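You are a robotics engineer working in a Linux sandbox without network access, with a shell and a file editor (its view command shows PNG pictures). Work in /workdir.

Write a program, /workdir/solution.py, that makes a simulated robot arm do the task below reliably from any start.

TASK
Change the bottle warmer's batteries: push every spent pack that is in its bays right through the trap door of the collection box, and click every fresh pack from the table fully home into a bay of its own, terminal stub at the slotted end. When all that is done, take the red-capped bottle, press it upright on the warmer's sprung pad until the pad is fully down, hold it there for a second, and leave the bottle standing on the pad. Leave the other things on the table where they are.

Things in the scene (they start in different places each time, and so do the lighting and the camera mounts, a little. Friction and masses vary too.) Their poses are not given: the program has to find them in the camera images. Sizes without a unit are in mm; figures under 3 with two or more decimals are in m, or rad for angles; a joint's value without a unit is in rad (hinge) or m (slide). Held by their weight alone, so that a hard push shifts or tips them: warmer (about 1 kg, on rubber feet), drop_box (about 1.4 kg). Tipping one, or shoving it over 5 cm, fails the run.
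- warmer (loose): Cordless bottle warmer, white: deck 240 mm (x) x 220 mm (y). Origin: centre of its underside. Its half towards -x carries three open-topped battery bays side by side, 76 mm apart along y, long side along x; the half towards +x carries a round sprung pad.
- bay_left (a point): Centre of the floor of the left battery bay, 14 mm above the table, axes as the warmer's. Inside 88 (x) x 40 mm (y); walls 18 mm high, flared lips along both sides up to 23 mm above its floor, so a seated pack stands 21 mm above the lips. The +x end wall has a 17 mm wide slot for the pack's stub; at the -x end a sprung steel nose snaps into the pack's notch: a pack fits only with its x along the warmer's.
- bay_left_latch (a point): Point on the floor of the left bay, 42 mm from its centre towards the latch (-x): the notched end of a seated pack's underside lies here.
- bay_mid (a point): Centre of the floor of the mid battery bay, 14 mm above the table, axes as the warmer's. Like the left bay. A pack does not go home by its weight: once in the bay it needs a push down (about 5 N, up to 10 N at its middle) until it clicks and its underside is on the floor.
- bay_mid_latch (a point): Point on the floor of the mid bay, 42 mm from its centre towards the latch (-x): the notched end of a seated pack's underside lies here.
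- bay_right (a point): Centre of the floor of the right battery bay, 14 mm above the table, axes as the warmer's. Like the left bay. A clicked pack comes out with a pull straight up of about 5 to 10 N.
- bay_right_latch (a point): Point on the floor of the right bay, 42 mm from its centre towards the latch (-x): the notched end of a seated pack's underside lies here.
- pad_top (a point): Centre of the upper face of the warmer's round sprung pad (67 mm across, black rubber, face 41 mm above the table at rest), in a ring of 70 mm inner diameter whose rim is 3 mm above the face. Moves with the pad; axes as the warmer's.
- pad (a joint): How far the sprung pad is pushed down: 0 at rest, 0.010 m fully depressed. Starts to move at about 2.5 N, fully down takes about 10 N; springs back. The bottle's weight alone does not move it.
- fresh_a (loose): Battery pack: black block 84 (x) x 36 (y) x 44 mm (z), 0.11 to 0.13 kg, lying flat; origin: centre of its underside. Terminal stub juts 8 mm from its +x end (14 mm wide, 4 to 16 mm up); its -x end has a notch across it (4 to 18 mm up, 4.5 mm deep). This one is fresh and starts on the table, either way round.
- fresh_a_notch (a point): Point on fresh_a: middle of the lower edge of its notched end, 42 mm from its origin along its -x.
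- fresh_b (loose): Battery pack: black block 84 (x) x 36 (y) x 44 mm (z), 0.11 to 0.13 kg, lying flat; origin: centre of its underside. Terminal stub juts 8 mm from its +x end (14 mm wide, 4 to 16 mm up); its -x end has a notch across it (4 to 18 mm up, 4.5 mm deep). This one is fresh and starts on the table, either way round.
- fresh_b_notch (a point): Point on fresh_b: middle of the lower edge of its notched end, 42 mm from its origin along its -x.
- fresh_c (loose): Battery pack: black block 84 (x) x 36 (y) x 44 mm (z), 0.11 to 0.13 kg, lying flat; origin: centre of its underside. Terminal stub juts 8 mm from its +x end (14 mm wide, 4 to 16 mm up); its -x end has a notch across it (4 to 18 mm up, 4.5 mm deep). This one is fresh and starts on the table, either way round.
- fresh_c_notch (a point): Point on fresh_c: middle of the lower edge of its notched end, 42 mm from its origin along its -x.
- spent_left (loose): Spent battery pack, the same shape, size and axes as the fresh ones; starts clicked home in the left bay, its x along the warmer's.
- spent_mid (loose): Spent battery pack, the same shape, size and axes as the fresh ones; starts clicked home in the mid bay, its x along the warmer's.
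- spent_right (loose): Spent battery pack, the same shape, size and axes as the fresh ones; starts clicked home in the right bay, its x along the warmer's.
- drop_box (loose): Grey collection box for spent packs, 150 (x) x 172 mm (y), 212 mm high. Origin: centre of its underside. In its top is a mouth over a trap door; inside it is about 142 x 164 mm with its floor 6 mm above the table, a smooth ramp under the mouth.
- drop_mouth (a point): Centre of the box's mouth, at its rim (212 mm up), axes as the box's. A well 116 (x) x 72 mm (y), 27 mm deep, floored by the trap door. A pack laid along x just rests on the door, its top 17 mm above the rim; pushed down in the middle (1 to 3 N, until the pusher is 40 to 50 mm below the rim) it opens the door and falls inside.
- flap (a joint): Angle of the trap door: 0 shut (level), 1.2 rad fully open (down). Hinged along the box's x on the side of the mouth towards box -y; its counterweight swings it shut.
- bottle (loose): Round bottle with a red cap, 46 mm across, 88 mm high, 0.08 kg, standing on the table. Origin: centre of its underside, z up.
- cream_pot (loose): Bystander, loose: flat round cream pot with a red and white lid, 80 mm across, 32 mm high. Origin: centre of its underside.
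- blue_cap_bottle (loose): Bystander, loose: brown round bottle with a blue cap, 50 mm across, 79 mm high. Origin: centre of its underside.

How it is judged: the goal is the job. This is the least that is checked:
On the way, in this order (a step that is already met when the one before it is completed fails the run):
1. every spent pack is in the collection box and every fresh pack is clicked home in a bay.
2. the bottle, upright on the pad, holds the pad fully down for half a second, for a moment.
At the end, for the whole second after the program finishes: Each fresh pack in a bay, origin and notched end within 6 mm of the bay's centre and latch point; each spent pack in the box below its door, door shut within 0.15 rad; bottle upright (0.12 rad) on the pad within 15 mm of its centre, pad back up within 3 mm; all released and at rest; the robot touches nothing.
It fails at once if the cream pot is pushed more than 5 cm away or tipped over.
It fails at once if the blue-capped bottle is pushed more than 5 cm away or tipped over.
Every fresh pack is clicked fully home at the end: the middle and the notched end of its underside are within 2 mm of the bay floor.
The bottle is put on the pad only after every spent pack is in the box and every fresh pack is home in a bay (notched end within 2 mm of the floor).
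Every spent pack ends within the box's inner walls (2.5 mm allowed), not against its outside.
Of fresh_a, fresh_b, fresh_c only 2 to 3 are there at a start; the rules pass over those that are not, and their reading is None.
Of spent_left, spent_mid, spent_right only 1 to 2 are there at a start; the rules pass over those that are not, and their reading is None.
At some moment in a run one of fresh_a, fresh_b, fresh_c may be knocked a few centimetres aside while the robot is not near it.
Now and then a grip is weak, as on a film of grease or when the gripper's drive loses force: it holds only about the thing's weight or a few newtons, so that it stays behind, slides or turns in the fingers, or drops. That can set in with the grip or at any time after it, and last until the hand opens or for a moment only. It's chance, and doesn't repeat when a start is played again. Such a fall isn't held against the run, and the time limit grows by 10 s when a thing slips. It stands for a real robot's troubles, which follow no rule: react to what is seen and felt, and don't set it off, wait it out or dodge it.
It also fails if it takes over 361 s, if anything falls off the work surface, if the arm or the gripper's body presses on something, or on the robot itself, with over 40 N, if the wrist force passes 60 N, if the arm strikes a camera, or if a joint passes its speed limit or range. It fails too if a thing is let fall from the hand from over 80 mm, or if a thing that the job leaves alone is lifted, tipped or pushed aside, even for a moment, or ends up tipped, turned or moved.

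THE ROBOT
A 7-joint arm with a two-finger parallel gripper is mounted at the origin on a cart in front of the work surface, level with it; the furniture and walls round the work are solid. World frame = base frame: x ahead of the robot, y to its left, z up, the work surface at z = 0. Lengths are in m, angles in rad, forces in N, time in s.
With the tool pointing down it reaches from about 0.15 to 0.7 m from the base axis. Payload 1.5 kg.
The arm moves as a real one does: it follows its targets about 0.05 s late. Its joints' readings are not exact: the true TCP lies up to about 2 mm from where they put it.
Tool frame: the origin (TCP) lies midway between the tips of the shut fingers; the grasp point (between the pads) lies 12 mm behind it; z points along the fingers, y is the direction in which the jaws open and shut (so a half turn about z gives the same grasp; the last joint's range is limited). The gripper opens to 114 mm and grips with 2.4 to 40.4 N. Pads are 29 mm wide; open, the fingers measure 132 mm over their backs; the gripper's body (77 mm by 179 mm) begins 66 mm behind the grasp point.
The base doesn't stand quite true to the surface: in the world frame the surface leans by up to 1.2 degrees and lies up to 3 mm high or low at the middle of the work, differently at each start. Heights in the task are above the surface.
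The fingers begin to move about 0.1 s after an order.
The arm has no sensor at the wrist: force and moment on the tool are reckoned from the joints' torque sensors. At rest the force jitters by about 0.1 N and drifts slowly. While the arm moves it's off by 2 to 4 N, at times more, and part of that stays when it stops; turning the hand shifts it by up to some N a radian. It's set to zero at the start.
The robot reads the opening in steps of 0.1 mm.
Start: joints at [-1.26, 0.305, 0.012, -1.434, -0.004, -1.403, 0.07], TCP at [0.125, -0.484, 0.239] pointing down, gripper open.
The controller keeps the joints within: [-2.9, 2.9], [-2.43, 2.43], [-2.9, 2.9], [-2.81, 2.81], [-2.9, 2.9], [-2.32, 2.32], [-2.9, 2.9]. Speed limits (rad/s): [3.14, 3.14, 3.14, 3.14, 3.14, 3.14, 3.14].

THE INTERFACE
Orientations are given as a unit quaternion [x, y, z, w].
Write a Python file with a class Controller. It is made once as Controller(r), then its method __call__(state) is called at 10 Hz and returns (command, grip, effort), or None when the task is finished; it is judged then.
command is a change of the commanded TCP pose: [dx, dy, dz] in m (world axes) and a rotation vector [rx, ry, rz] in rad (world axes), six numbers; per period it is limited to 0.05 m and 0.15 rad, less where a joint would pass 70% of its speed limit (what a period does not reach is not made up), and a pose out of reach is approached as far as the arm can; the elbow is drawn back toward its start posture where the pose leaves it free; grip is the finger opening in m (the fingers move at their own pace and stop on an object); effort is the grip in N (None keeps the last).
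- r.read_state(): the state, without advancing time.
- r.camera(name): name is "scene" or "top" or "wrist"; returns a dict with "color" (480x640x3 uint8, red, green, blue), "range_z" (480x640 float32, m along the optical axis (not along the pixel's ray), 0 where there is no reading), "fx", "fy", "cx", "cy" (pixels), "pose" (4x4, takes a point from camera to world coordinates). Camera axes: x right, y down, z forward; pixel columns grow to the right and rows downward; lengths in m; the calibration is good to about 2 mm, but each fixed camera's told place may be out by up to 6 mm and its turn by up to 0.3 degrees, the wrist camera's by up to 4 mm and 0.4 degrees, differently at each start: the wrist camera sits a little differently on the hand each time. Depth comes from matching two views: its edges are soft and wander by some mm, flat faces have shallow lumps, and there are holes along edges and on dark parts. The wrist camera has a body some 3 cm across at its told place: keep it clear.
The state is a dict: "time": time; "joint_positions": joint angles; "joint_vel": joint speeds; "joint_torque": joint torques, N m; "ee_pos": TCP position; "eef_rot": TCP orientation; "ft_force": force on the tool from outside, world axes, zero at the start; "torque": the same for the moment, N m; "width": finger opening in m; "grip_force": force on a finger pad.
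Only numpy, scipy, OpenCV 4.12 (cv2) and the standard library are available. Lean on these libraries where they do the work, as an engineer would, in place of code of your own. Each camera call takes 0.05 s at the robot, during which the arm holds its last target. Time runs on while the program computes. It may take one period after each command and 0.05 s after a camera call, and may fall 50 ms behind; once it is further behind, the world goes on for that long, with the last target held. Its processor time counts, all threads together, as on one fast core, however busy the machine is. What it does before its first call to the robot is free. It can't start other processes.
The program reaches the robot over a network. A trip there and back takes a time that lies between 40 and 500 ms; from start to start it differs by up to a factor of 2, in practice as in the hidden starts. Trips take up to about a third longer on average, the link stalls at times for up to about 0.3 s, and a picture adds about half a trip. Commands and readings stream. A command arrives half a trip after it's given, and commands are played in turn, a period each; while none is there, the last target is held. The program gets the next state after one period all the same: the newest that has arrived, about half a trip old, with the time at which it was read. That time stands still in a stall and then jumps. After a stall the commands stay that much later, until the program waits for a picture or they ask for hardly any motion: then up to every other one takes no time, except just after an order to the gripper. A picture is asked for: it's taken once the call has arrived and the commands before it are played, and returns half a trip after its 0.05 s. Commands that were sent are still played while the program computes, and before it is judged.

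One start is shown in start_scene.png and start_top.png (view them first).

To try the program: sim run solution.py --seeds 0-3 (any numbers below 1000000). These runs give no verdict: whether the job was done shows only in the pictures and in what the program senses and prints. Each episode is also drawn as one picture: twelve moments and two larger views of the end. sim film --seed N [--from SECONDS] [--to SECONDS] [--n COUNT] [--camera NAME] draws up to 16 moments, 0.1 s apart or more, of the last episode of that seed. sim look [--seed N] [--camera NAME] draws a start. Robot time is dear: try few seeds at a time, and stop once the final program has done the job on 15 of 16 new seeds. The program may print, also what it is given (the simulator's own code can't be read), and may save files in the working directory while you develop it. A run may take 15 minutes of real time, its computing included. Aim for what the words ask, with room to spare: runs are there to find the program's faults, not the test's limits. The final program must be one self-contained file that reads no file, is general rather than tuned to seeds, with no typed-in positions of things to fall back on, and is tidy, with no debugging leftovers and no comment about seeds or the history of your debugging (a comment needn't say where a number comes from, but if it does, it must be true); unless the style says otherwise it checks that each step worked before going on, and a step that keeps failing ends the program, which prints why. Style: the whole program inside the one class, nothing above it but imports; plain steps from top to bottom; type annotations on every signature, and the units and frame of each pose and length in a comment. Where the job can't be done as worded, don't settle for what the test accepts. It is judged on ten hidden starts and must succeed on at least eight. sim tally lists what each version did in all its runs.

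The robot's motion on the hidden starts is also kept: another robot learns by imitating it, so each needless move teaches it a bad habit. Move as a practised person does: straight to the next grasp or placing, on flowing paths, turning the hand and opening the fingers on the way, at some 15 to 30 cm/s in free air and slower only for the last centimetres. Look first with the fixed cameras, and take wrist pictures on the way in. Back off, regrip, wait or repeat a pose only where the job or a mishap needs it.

View /workdir/start_scene.png

View /workdir/start_top.png

```bash
cd /workdir; ls -la; sim --help; sim run --help; sim film --help; sim look --help; nproc; python3 -c "import sys,numpy,scipy,cv2;print(sys.version,numpy.__version__,scipy.__version__)"; pip list 2>/dev/null
```

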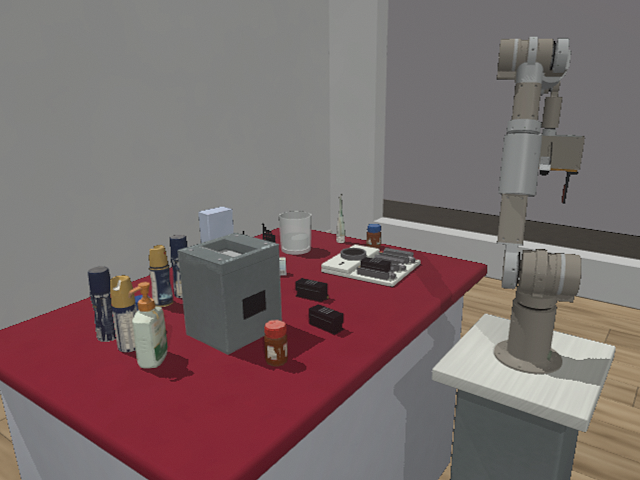

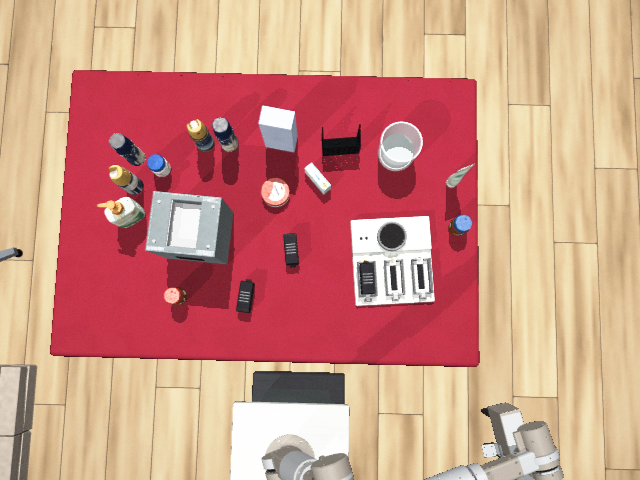

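```text
total 800
drwxr-xr-x  3 agent agent   4096 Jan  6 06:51 .
drwxr-xr-x 23 root  root    4096 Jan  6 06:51 ..
drwxr-xr-x  2 agent agent   4096 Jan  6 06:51 pics
-rw-r--r--  1 agent agent 364693 Jan  1  1970 start_scene.png
-rw-r--r--  1 agent agent 437226 Jan  1  1970 start_top.png
usage: sim [-h] {run,look,film,tally} ...

positional arguments:
  {run,look,film,tally}

options:
  -h, --help            show this help message and exit
usage: sim run [-h] [--seeds SEEDS] [--film] program

positional arguments:
  program

options:
  -h, --help     show this help message and exit
  --seeds SEEDS
  --film
usage: sim film [-h] [--seed SEED] [--from START] [--to STOP] [--n N]
                [--camera CAMERA]

options:
  -h, --help       show this help message and exit
  --seed SEED
  --from START
  --to STOP
  --n N
  --camera CAMERA
usage: sim look [-h] [--seed SEED] [--camera CAMERA]

options:
  -h, --help       show this help message and exit
  --seed SEED
  --camera CAMERA
4
3.13.15 (main, Aug  5 2026, 12:25:43) [GCC 15.3.0] 2.3.5 1.16.1
```

```bash
cd /workdir; mkdir -p data; for s in 1 2 3; do sim look --seed $s; done; sim look --seed 1 --camera wrist; ls pics
cat > cap.py <<'E'
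import numpy as np, pickle, time, os
class Controller:
    def __init__(s,r): s.r=r
    def __call__(s,st):
        d={'state':st}
        for c in ('top','scene','wrist'): d[c]=s.r.camera(c)
        d['top2']=s.r.camera('top')
        n=len([f for f in os.listdir('/workdir/data') if f.startswith('cap')])
        key='%.5f'%d['top']['pose'][0,3]
        pickle.dump(d,open('/workdir/data/cap_%s.pkl'%key,'wb'))
        print(key,st, s.r.read_state()['time'])
        for c in ('top','scene','wrist'): print(c,d[c]['fx'],d[c]['pose'].round(3))
        return None
E
sim run cap.py --seeds 0-1
```

```text
picture: /workdir/pics/look_1.png
picture: /workdir/pics/look_2.png
picture: /workdir/pics/look_3.png
picture: /workdir/pics/look_4.png
look_1.png
look_2.png
look_3.png
look_4.png
seed 0: ran (2.23 s, 0.1 s of it while the program computed)
  peaks (forces smoothed over 0.04 s; joint_speed as a share of its limit): {'wrist_N': 0.15, 'joint_speed': 0.0}
  printed:
    0.40161 {'time': 0.0, 'joint_positions': array([-1.25841720e+00,  3.04910315e-01,  1.45734702e-02, -1.43392621e+00,
            1.17632349e-03, -1.40362139e+00,  6.79358768e-02]), 'joint_vel': array([ 0.00449918, -0.0009433 , -0.00104028,  0.00028435, -0.00148728,
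            0.00240968, -0.00138217]), 'joint_torque': array([ -0.16131378, -19.78055454,  -0.52266571,  10.6149289 ,
            -0.42911539,  -0.11495507,   0.02059239]), 'ee_pos': array([ 0.12854876, -0.4829352 ,  0.23823893]), 'eef_rot': array([ 0.79223817, -0.61020557,  0.0011883 , -0.00253392]), 'ft_force': array([0., 0., 0.]), 'torque': array([-0.00402182, -0.00260146, -0.00604945]), 'grip_force': 0.0, 'width': 0.11424} 0.875
    top 586.1431501565727 [[ 0.003 -0.993  0.116  0.402]
     [-1.    -0.002  0.01  -0.063]
     [-0.009 -0.116 -0.993  1.641]
     [ 0.     0.     0.     1.   ]]
    scene 526.330384980069 [[-0.834 -0.144  0.533 -0.227]
     [-0.551  0.271 -0.789  1.057]
     [-0.03  -0.952 -0.305  0.578]
     [ 0.     0.     0.     1.   ]]
    wrist 450.30316419993227 [[-0.967 -0.248 -0.065  0.132]
     [-0.256  0.93   0.265 -0.561]
     [-0.005  0.273 -0.962  0.402]
     [ 0.     0.     0.     1.   ]]
seed 1: ran (2.13 s)
  peaks (forces smoothed over 0.04 s; joint_speed as a share of its limit): {'wrist_N': 0.29, 'joint_speed': 0.01}
  printed:
    0.42789 {'time': 0.0, 'joint_positions': array([-1.26261246e+00,  3.04918368e-01,  1.43515950e-02, -1.43874115e+00,
            9.92168945e-04, -1.40203120e+00,  6.71443079e-02]), 'joint_vel': array([-0.00622165, -0.00037586, -0.00464815, -0.0010389 , -0.02165772,
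            0.00165664,  0.01271718]), 'joint_torque': array([  0.35737902, -19.92312744,  -0.3103246 ,   8.31996551,
            -0.35150696,  -0.25933926,   0.02043549]), 'ee_pos': array([ 0.12594855, -0.48223694,  0.23648494]), 'eef_rot': array([ 7.91143075e-01, -6.11622032e-01, -2.17051767e-04, -3.32832751e-03]), 'ft_force': array([0., 0., 0.]), 'torque': array([ 0.00596966, -0.0136583 ,  0.00404095]), 'grip_force': 0.0, 'width': 0.11424} 0.775
    top 586.1431501565727 [[-0.019 -0.997  0.078  0.428]
     [-1.     0.019 -0.006 -0.054]
     [ 0.005 -0.079 -0.997  1.636]
     [ 0.     0.     0.     1.   ]]
    scene 526.330384980069 [[-0.817 -0.185  0.546 -0.201]
     [-0.577  0.246 -0.779  1.082]
     [ 0.01  -0.951 -0.308  0.576]
     [ 0.     0.     0.     1.   ]]
    wrist 450.30316419993227 [[-0.967 -0.244 -0.065  0.129]
     [-0.253  0.93   0.268 -0.561]
     [-0.005  0.276 -0.961  0.4  ]
     [ 0.     0.     0.     1.   ]]
2 run
```

View /workdir/pics/look_1.png

View /workdir/pics/look_2.png

View /workdir/pics/look_3.png

View /workdir/pics/look_4.png

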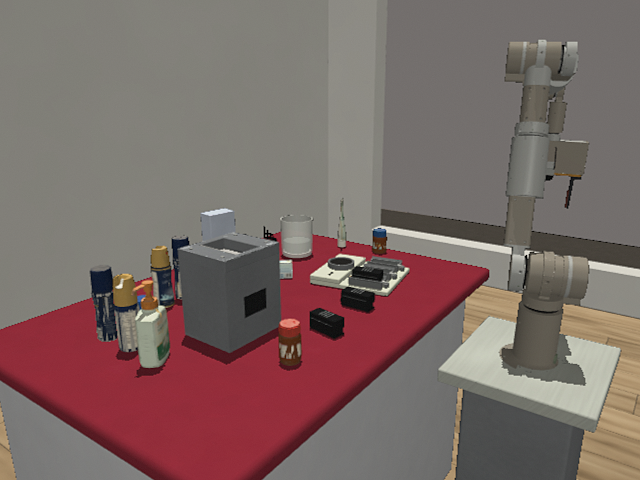

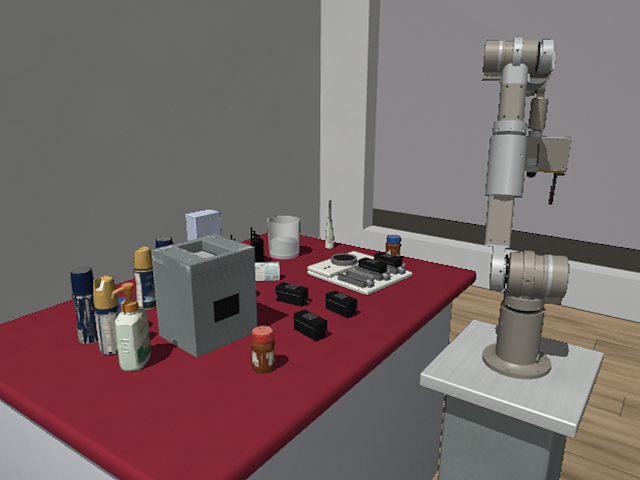

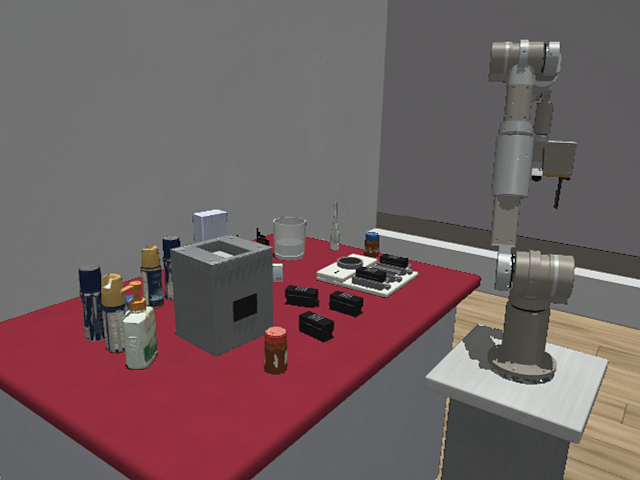

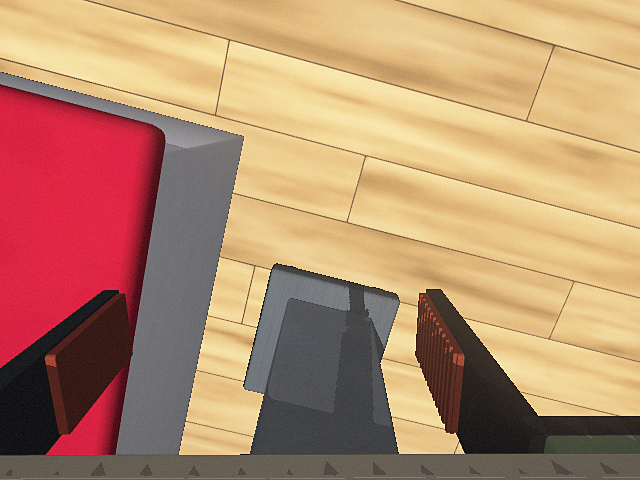

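```bash
cd /workdir; cat > viz.py <<'E'
import numpy as np, cv2, pickle, glob, sys
def cloud(c):
    z=c['range_z']; v,u=np.indices(z.shape)
    P=np.stack([(u-c['cx'])/c['fx']*z,(v-c['cy'])/c['fy']*z,z],-1)
    return P@c['pose'][:3,:3].T+c['pose'][:3,3], z>0
def hcol(P,ok,lo=-0.01,hi=0.1):
    h=np.clip((P[...,2]-lo)/(hi-lo),0,1); im=cv2.applyColorMap((h*255).astype(np.uint8),cv2.COLORMAP_TURBO); im[~ok]=255; return im
if __name__=='__main__':
  for i,f in enumerate(sorted(glob.glob('data/cap*'))):
    d=pickle.load(open(f,'rb'))
    rows=[]
    for n,(x0,x1,y0,y1) in (('top',(120,490,140,350)),('scene',(120,490,190,400))):
        c=d[n];P,ok=cloud(c)
        rows.append(np.hstack([c['color'][y0:y1,x0:x1,::-1],hcol(P,ok)[y0:y1,x0:x1]]))
    cv2.imwrite('pics/v%d.png'%i,cv2.resize(np.vstack(rows),None,fx=2.6,fy=2.6,interpolation=cv2.INTER_CUBIC))
    print(c['cx'],c['cy'])
E
python3 viz.py
```

View /workdir/pics/v0.png

```text
322.9867656533745 245.23538461326837
322.9867656533745 245.23538461326837
```

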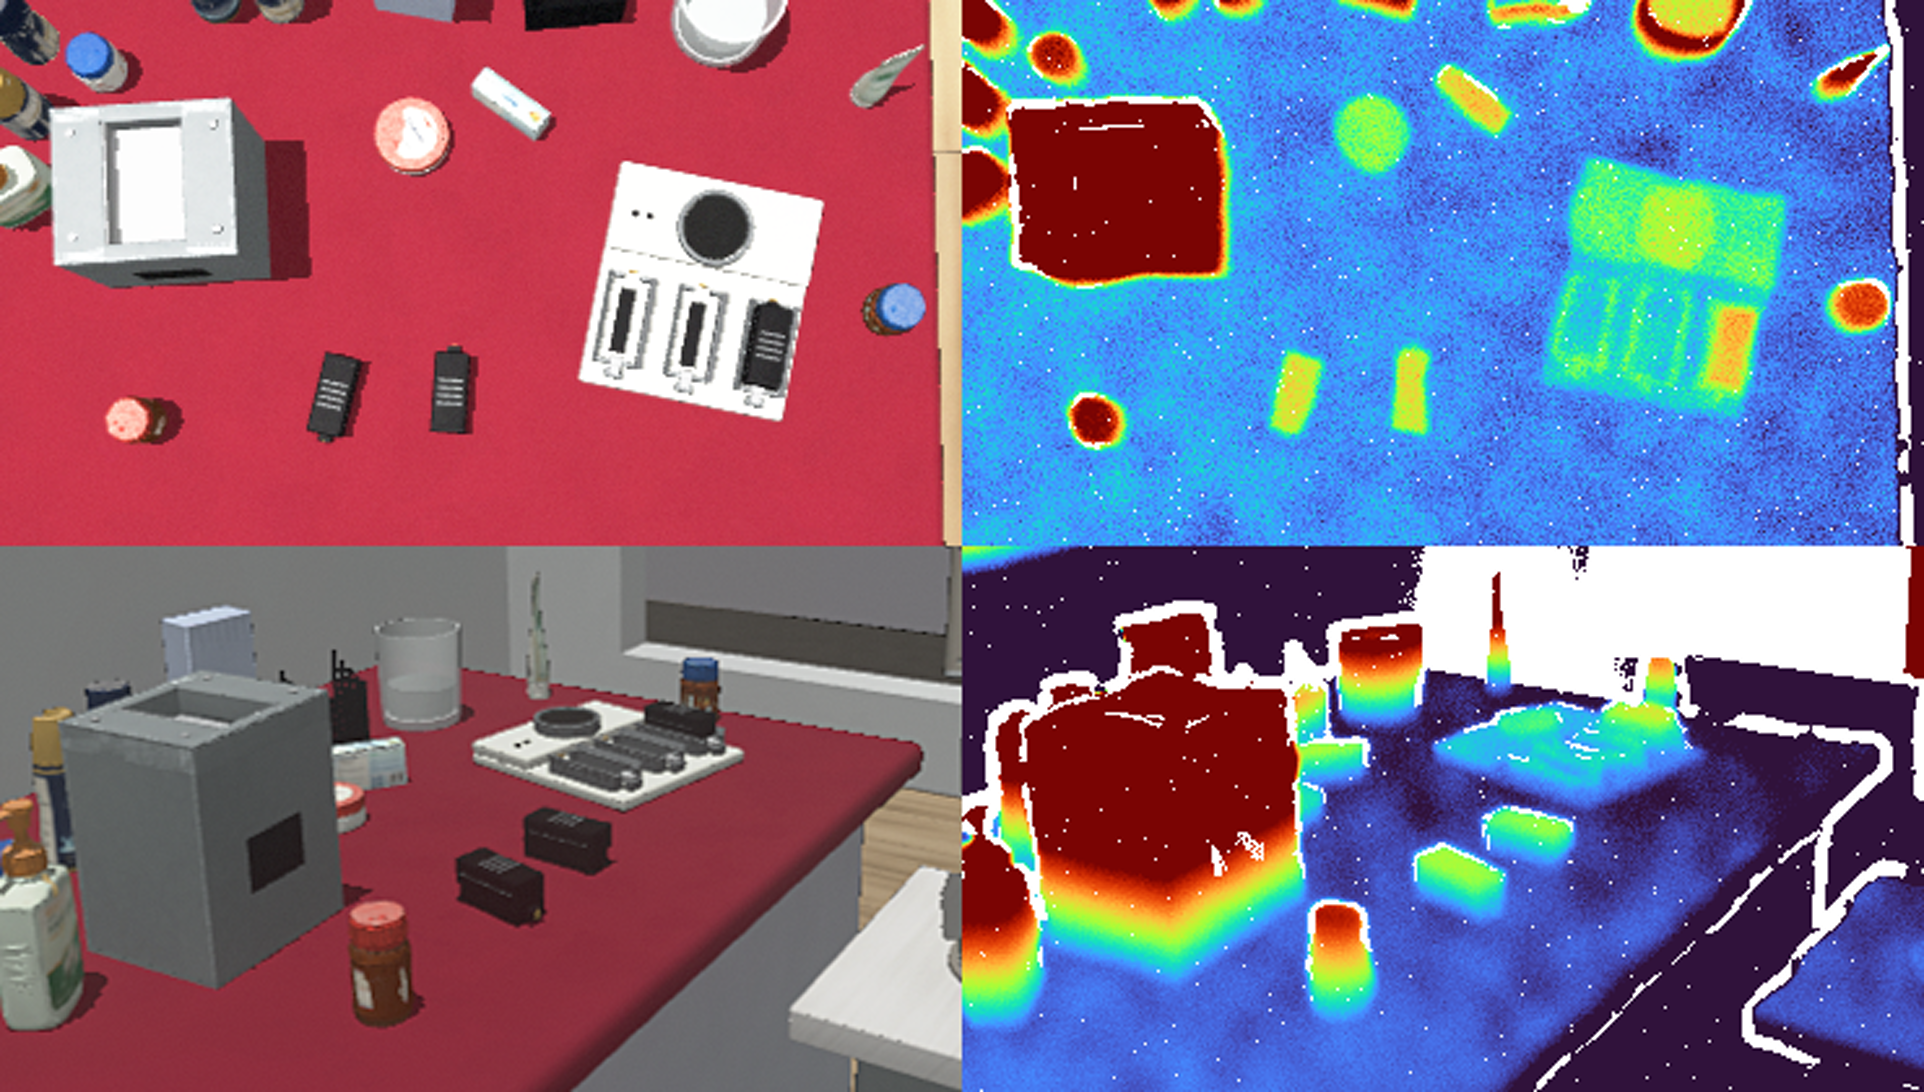

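```bash
cd /workdir; for s in $(seq 2 13); do sim look --seed $s --camera top; done >/dev/null; ls pics; python3 -c "
import cv2,numpy as np
ims=[cv2.imread('pics/look_%d.png'%i)[60:380,40:520] for i in range(5,17)]
cv2.imwrite('pics/m.png',np.vstack([np.hstack(ims[i:i+4]) for i in (0,4,8)]))"
```

View /workdir/pics/m.png

```text
look_1.png
look_10.png
look_11.png
look_12.png
look_13.png
look_14.png
look_15.png
look_16.png
look_2.png
look_3.png
look_4.png
look_5.png
look_6.png
look_7.png
look_8.png
look_9.png
v0.png
v1.png
```

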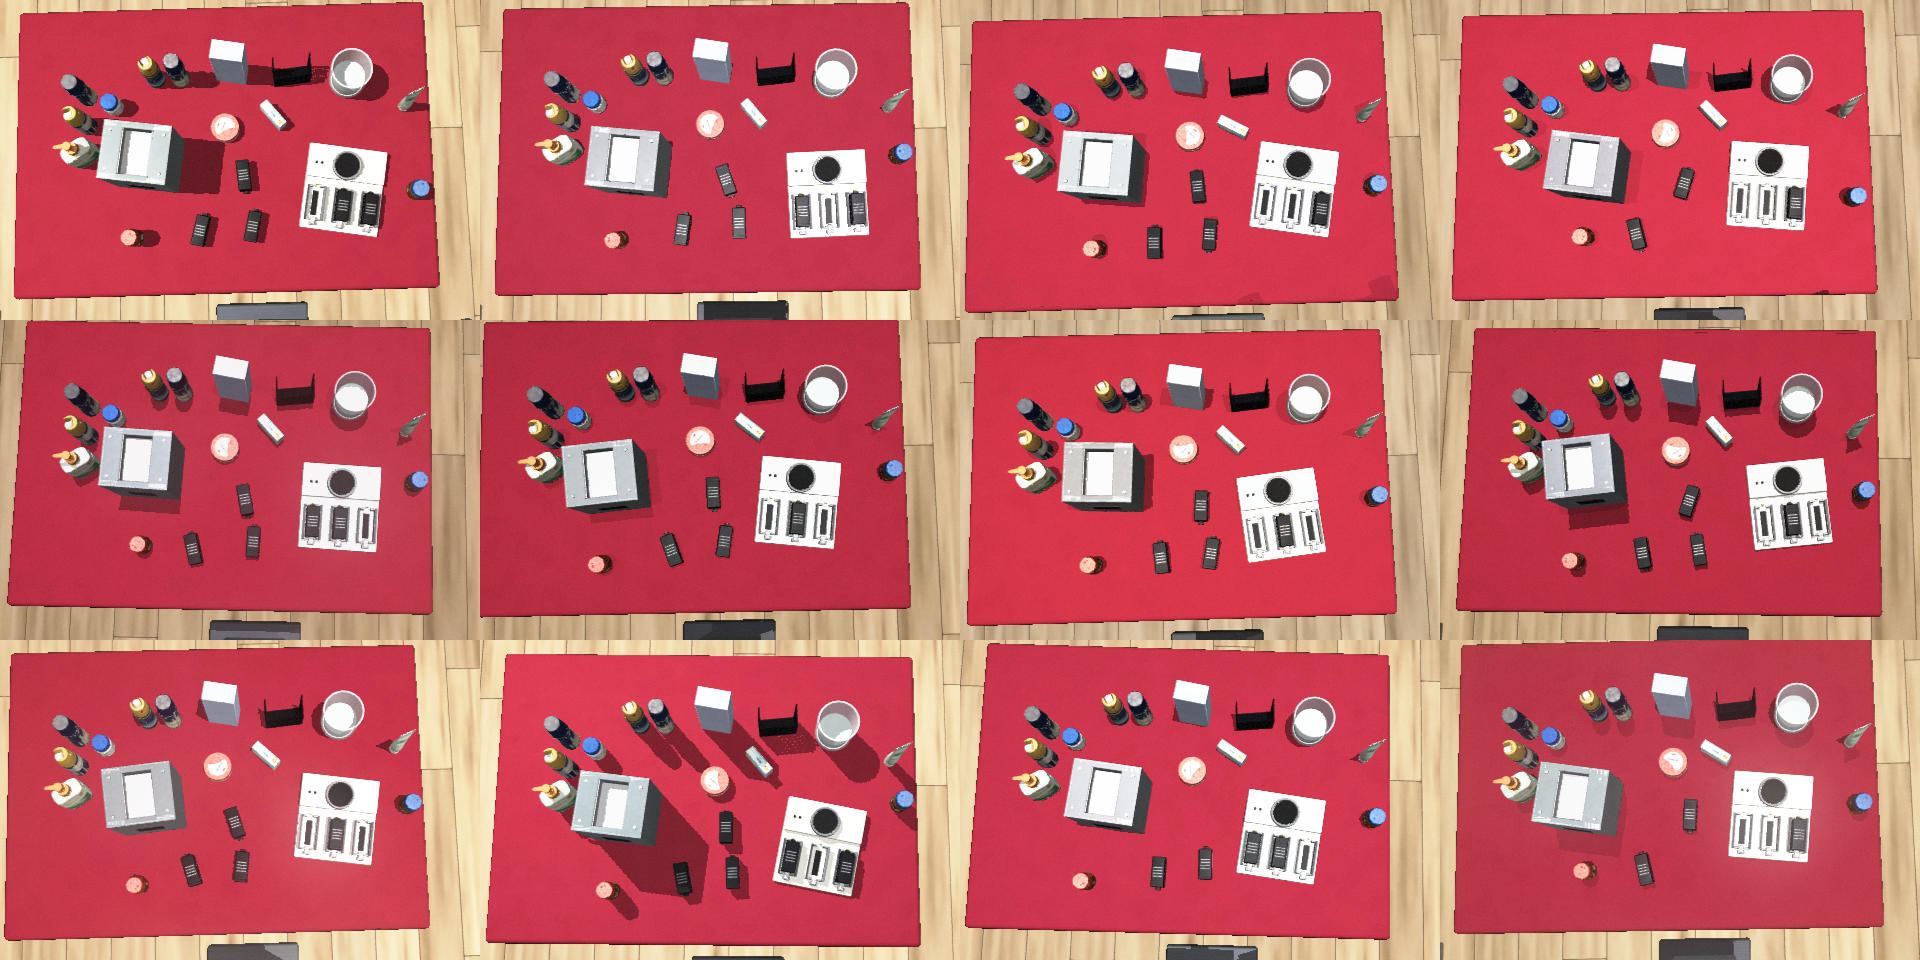

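```bash
cd /workdir; python3 -c "
from viz import *
d=pickle.load(open('data/cap_0.40161.pkl','rb'));P,ok=cloud(d['top'])
for n,(u,v) in dict(pad=(715,228),mid=(695,330),spent=(768,345),p1=(335,395),p2=(450,392),box=(150,180),bot=(128,420),tab=(550,450)).items():
  u=int(u/2.6+120);v=int(v/2.6+140);print(n,np.median(P[v-2:v+3,u-2:u+3].reshape(-1,3),0).round(4))
"
```

```text
pad [ 0.6284 -0.2711  0.0487]
mid [ 0.523  -0.2506  0.0228]
spent [ 0.5039 -0.3212  0.0637]
p1 [0.4521 0.1286 0.0552]
p2 [0.455  0.0071 0.0559]
box [0.6516 0.2929 0.1981]
bot [0.424  0.3296 0.1038]
tab [ 0.3935 -0.0964  0.0078]
```

```bash
cd /workdir; cat > survey.py <<'E'
import numpy as np, pickle
from scipy.spatial.transform import Rotation as R
class Controller:
    def __init__(s,r): s.r=r; s.g=None; s.log=[]; s.pics={}; s.grip=0.114; s.eff=30
    def __call__(s,st):
        s.st=st
        if s.g is None: s.p=st['ee_pos'].copy(); s.R=R.from_quat(st['eef_rot']); s.g=s.run()
        c=next(s.g,None)
        s.log.append(dict(st,cmd=s.p.copy(),cq=s.R.as_quat(),g=s.grip))
        if c is None:
            pickle.dump((s.log,s.pics),open('/workdir/data/survey.pkl','wb')); return None
        return c,s.grip,s.eff
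    def to(s,p,R_):
        c=np.r_[p-s.p,(R_*s.R.inv()).as_rotvec()]; s.p=p; s.R=R_; return c
    def move(s,p,yaw,v=0.2):
        p=np.array(p,float);p0,R0=s.p,s.R; R1=R.from_euler('xz',[180,yaw],degrees=True); rv=(R1*R0.inv()).as_rotvec()
        n=int(max(np.linalg.norm(p-p0)/v*15,np.linalg.norm(rv)/0.09,3))
        for i in range(1,n+1):
            t=i/n;t=t*t*(3-2*t); yield s.to(p0+(p-p0)*t,R.from_rotvec(rv*t)*R0)
    def wait(s,n):
        for i in range(n): yield np.zeros(6)
    def pic(s,n,c='wrist'): s.pics[n]=dict(s.r.camera(c),st=s.r.read_state(),cmd=s.p.copy(),cq=s.R.as_quat())
    def run(s):
        s.pic('start')
        yield from s.move([.515,-.25,.22],-101); s.pic('w22a'); yield from s.wait(3); s.pic('w22')
        yield from s.move([.515,-.25,.14],-101); s.pic('w14')
        yield from s.move([.515,-.25,.09],-101); s.pic('w09')
        yield from s.move([.455,.007,.13],-92); s.pic('p13')
        yield from s.move([.455,.007,.075],-92); s.pic('p07')
        s.grip=0; yield from s.wait(15); s.pic('shut')
        yield from s.move([.455,.007,.062],-92); yield from s.wait(5)
        f0=s.st['ft_force'][2]
        for i in range(60):
            yield s.to(s.p-[0,0,.0005],s.R)
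            if s.st['ft_force'][2]-f0>10: break
        yield from s.wait(8)
        yield from s.move([.455,.007,.075],-92); s.grip=.114; yield from s.wait(12)
        yield from s.move([.455,.007,.030],-92); s.grip=0.06; yield from s.wait(10)
        yield from s.move([.455,.007,.12],-92); s.pic('held')
        yield from s.move([.521,-.25,.11],-101); s.pic('over11')
        yield from s.move([.521,-.25,.085],-101); s.pic('over08')
        yield from s.move([.5,-.1,.25],-95)
        yield from s.move([.6,.2,.31],-90); s.pic('box1')
        yield from s.move([.65,.29,.29],-90); s.pic('box2'); s.pic('top','top'); s.pic('scene','scene')
E
sim run survey.py --seeds 0; cat > v2.py <<'E'
from viz import *
log,pics=pickle.load(open('data/survey.pkl','rb'))
def m(names,o):
    cv2.imwrite(o,np.vstack([np.hstack([pics[n]['color'][...,::-1] for n in names]),np.hstack([hcol(*cloud(pics[n]),*((.13,.24) if 'box' in n else (-.01,.1))) for n in names])]))
m(['w22','w14','w09'],'pics/a.png');m(['p13','shut','held'],'pics/b.png');m(['over11','box1','box2'],'pics/c.png')
E
python3 v2.py
```

View /workdir/pics/a.png

View /workdir/pics/b.png

View /workdir/pics/c.png

```text
seed 0: ran (28.13 s)
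  peaks (forces smoothed over 0.04 s; joint_speed as a share of its limit): {'wrist_N': 14.71, 'joint_speed': 0.58}
seed 0 drawn, picture: /workdir/pics/film_3_0.png
1 run
```

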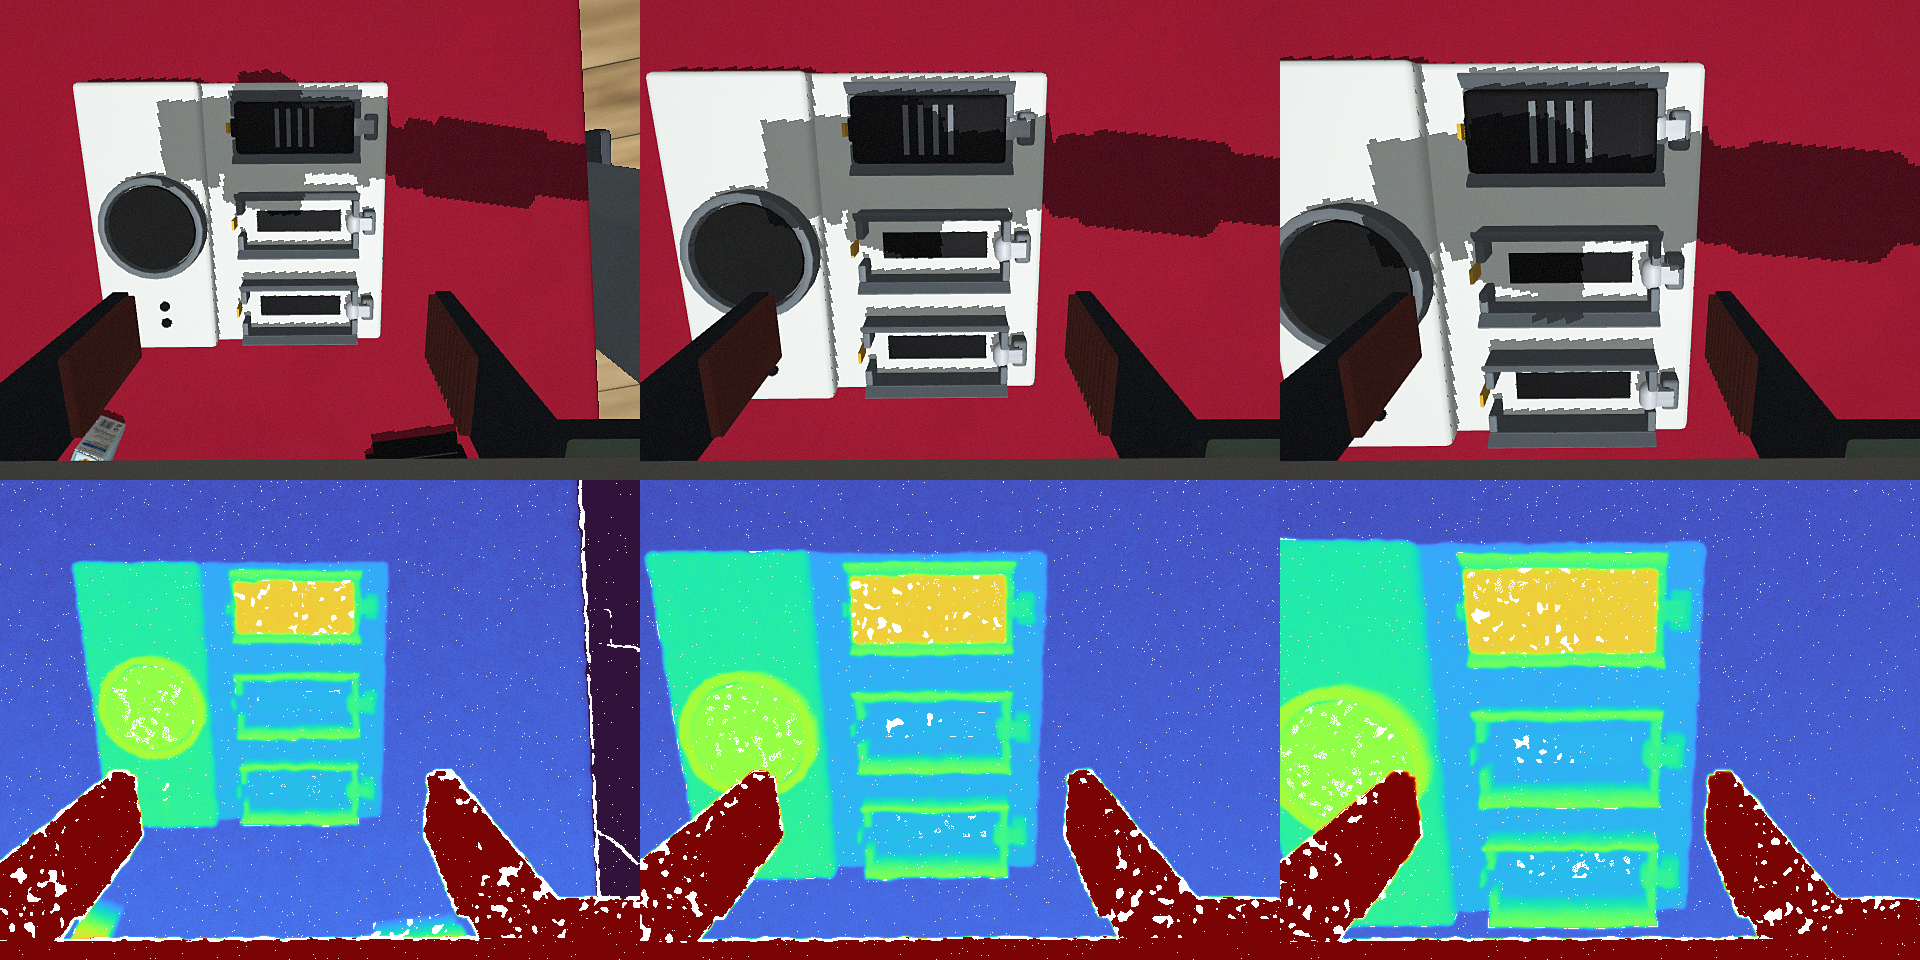

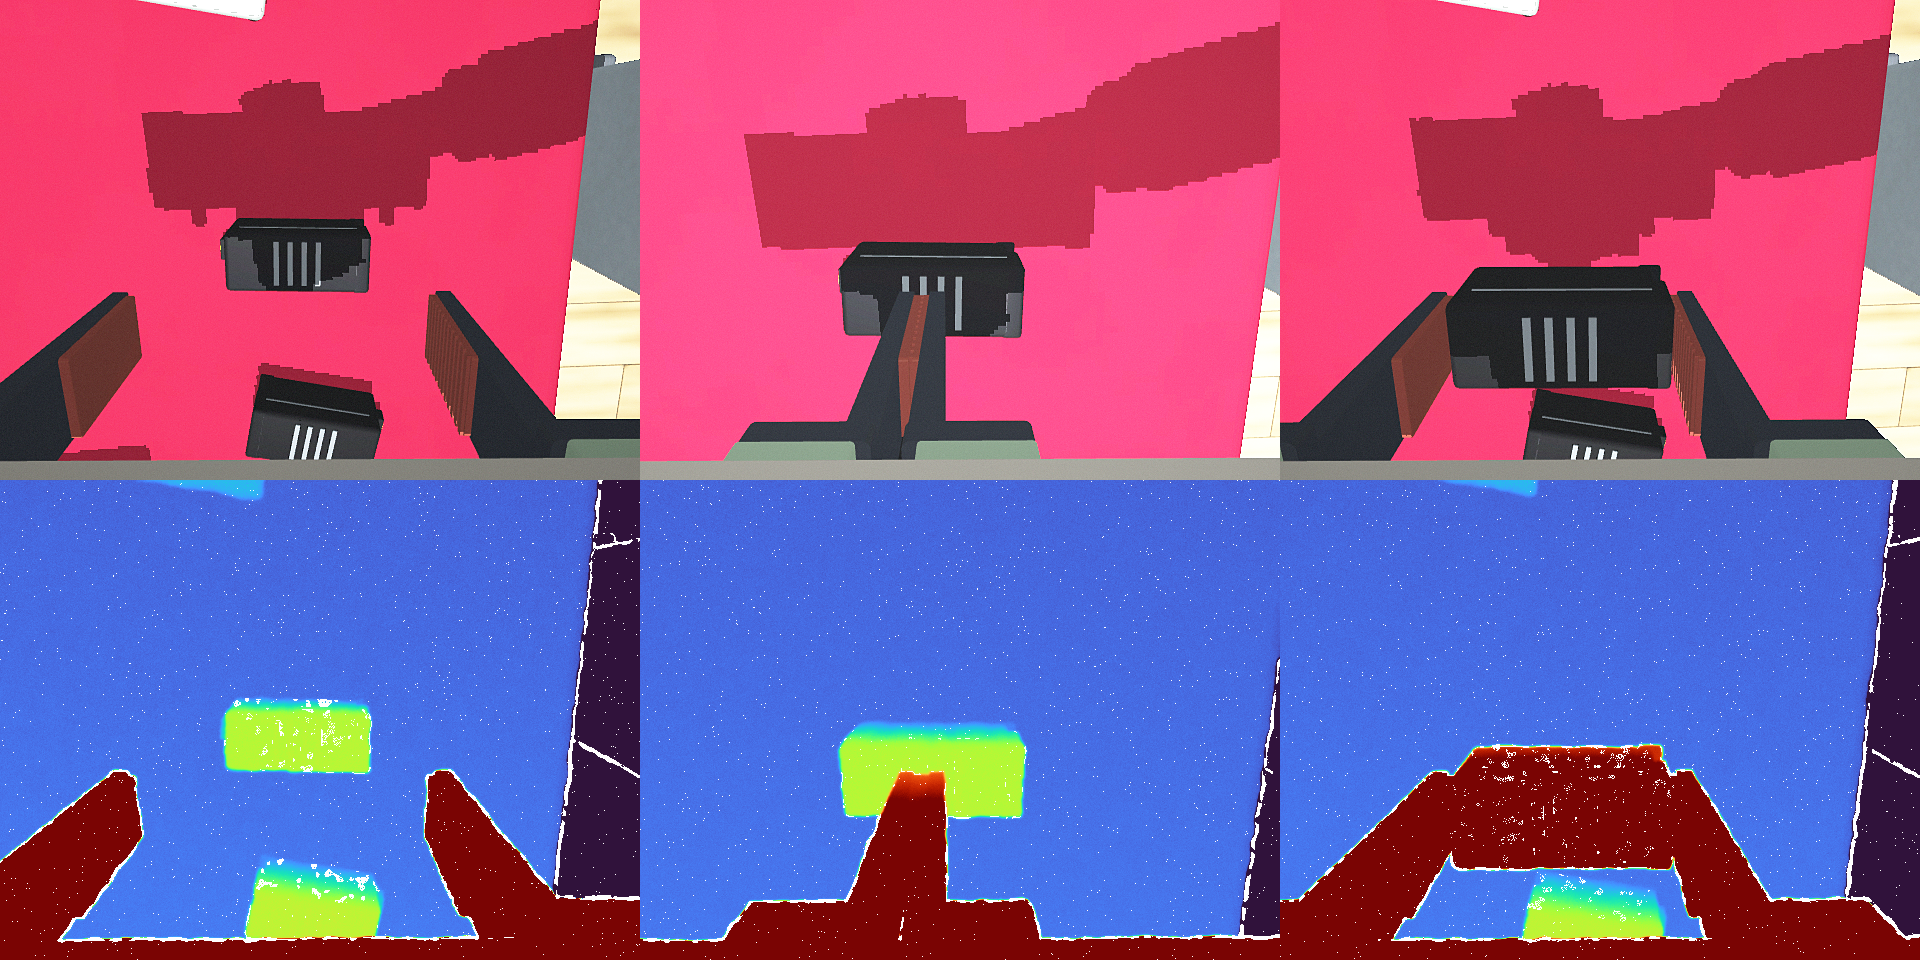

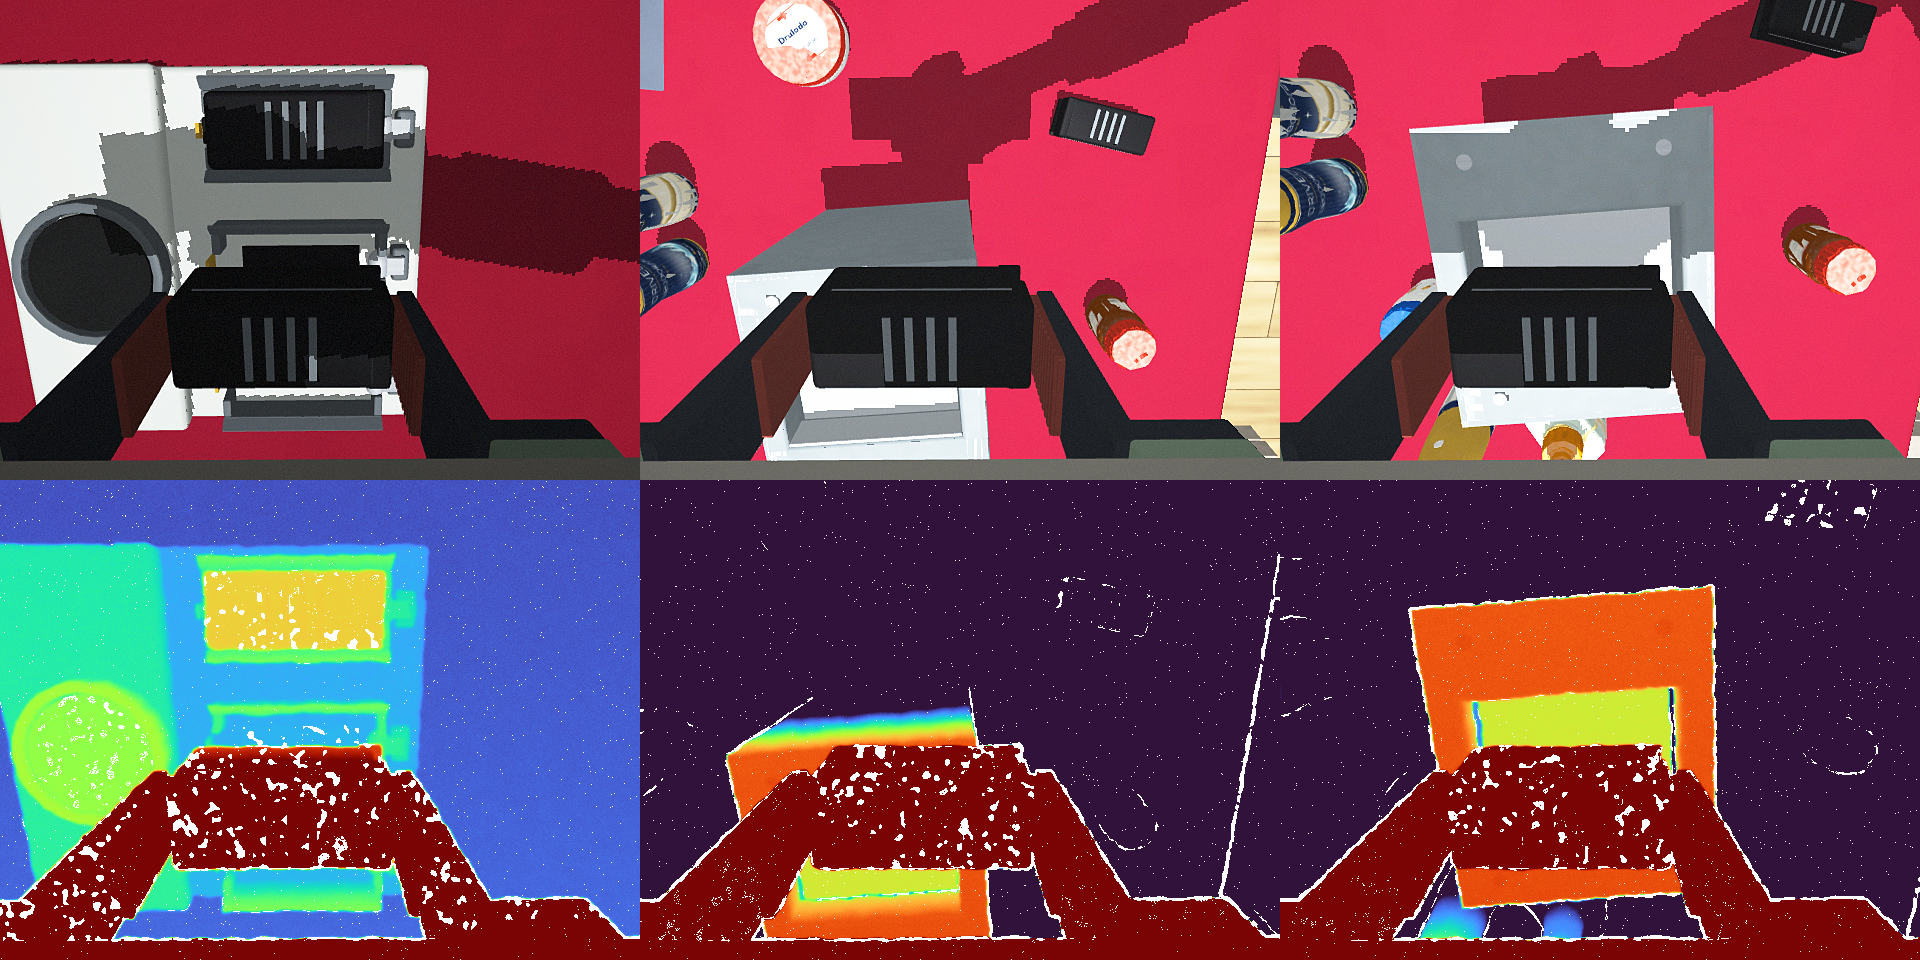

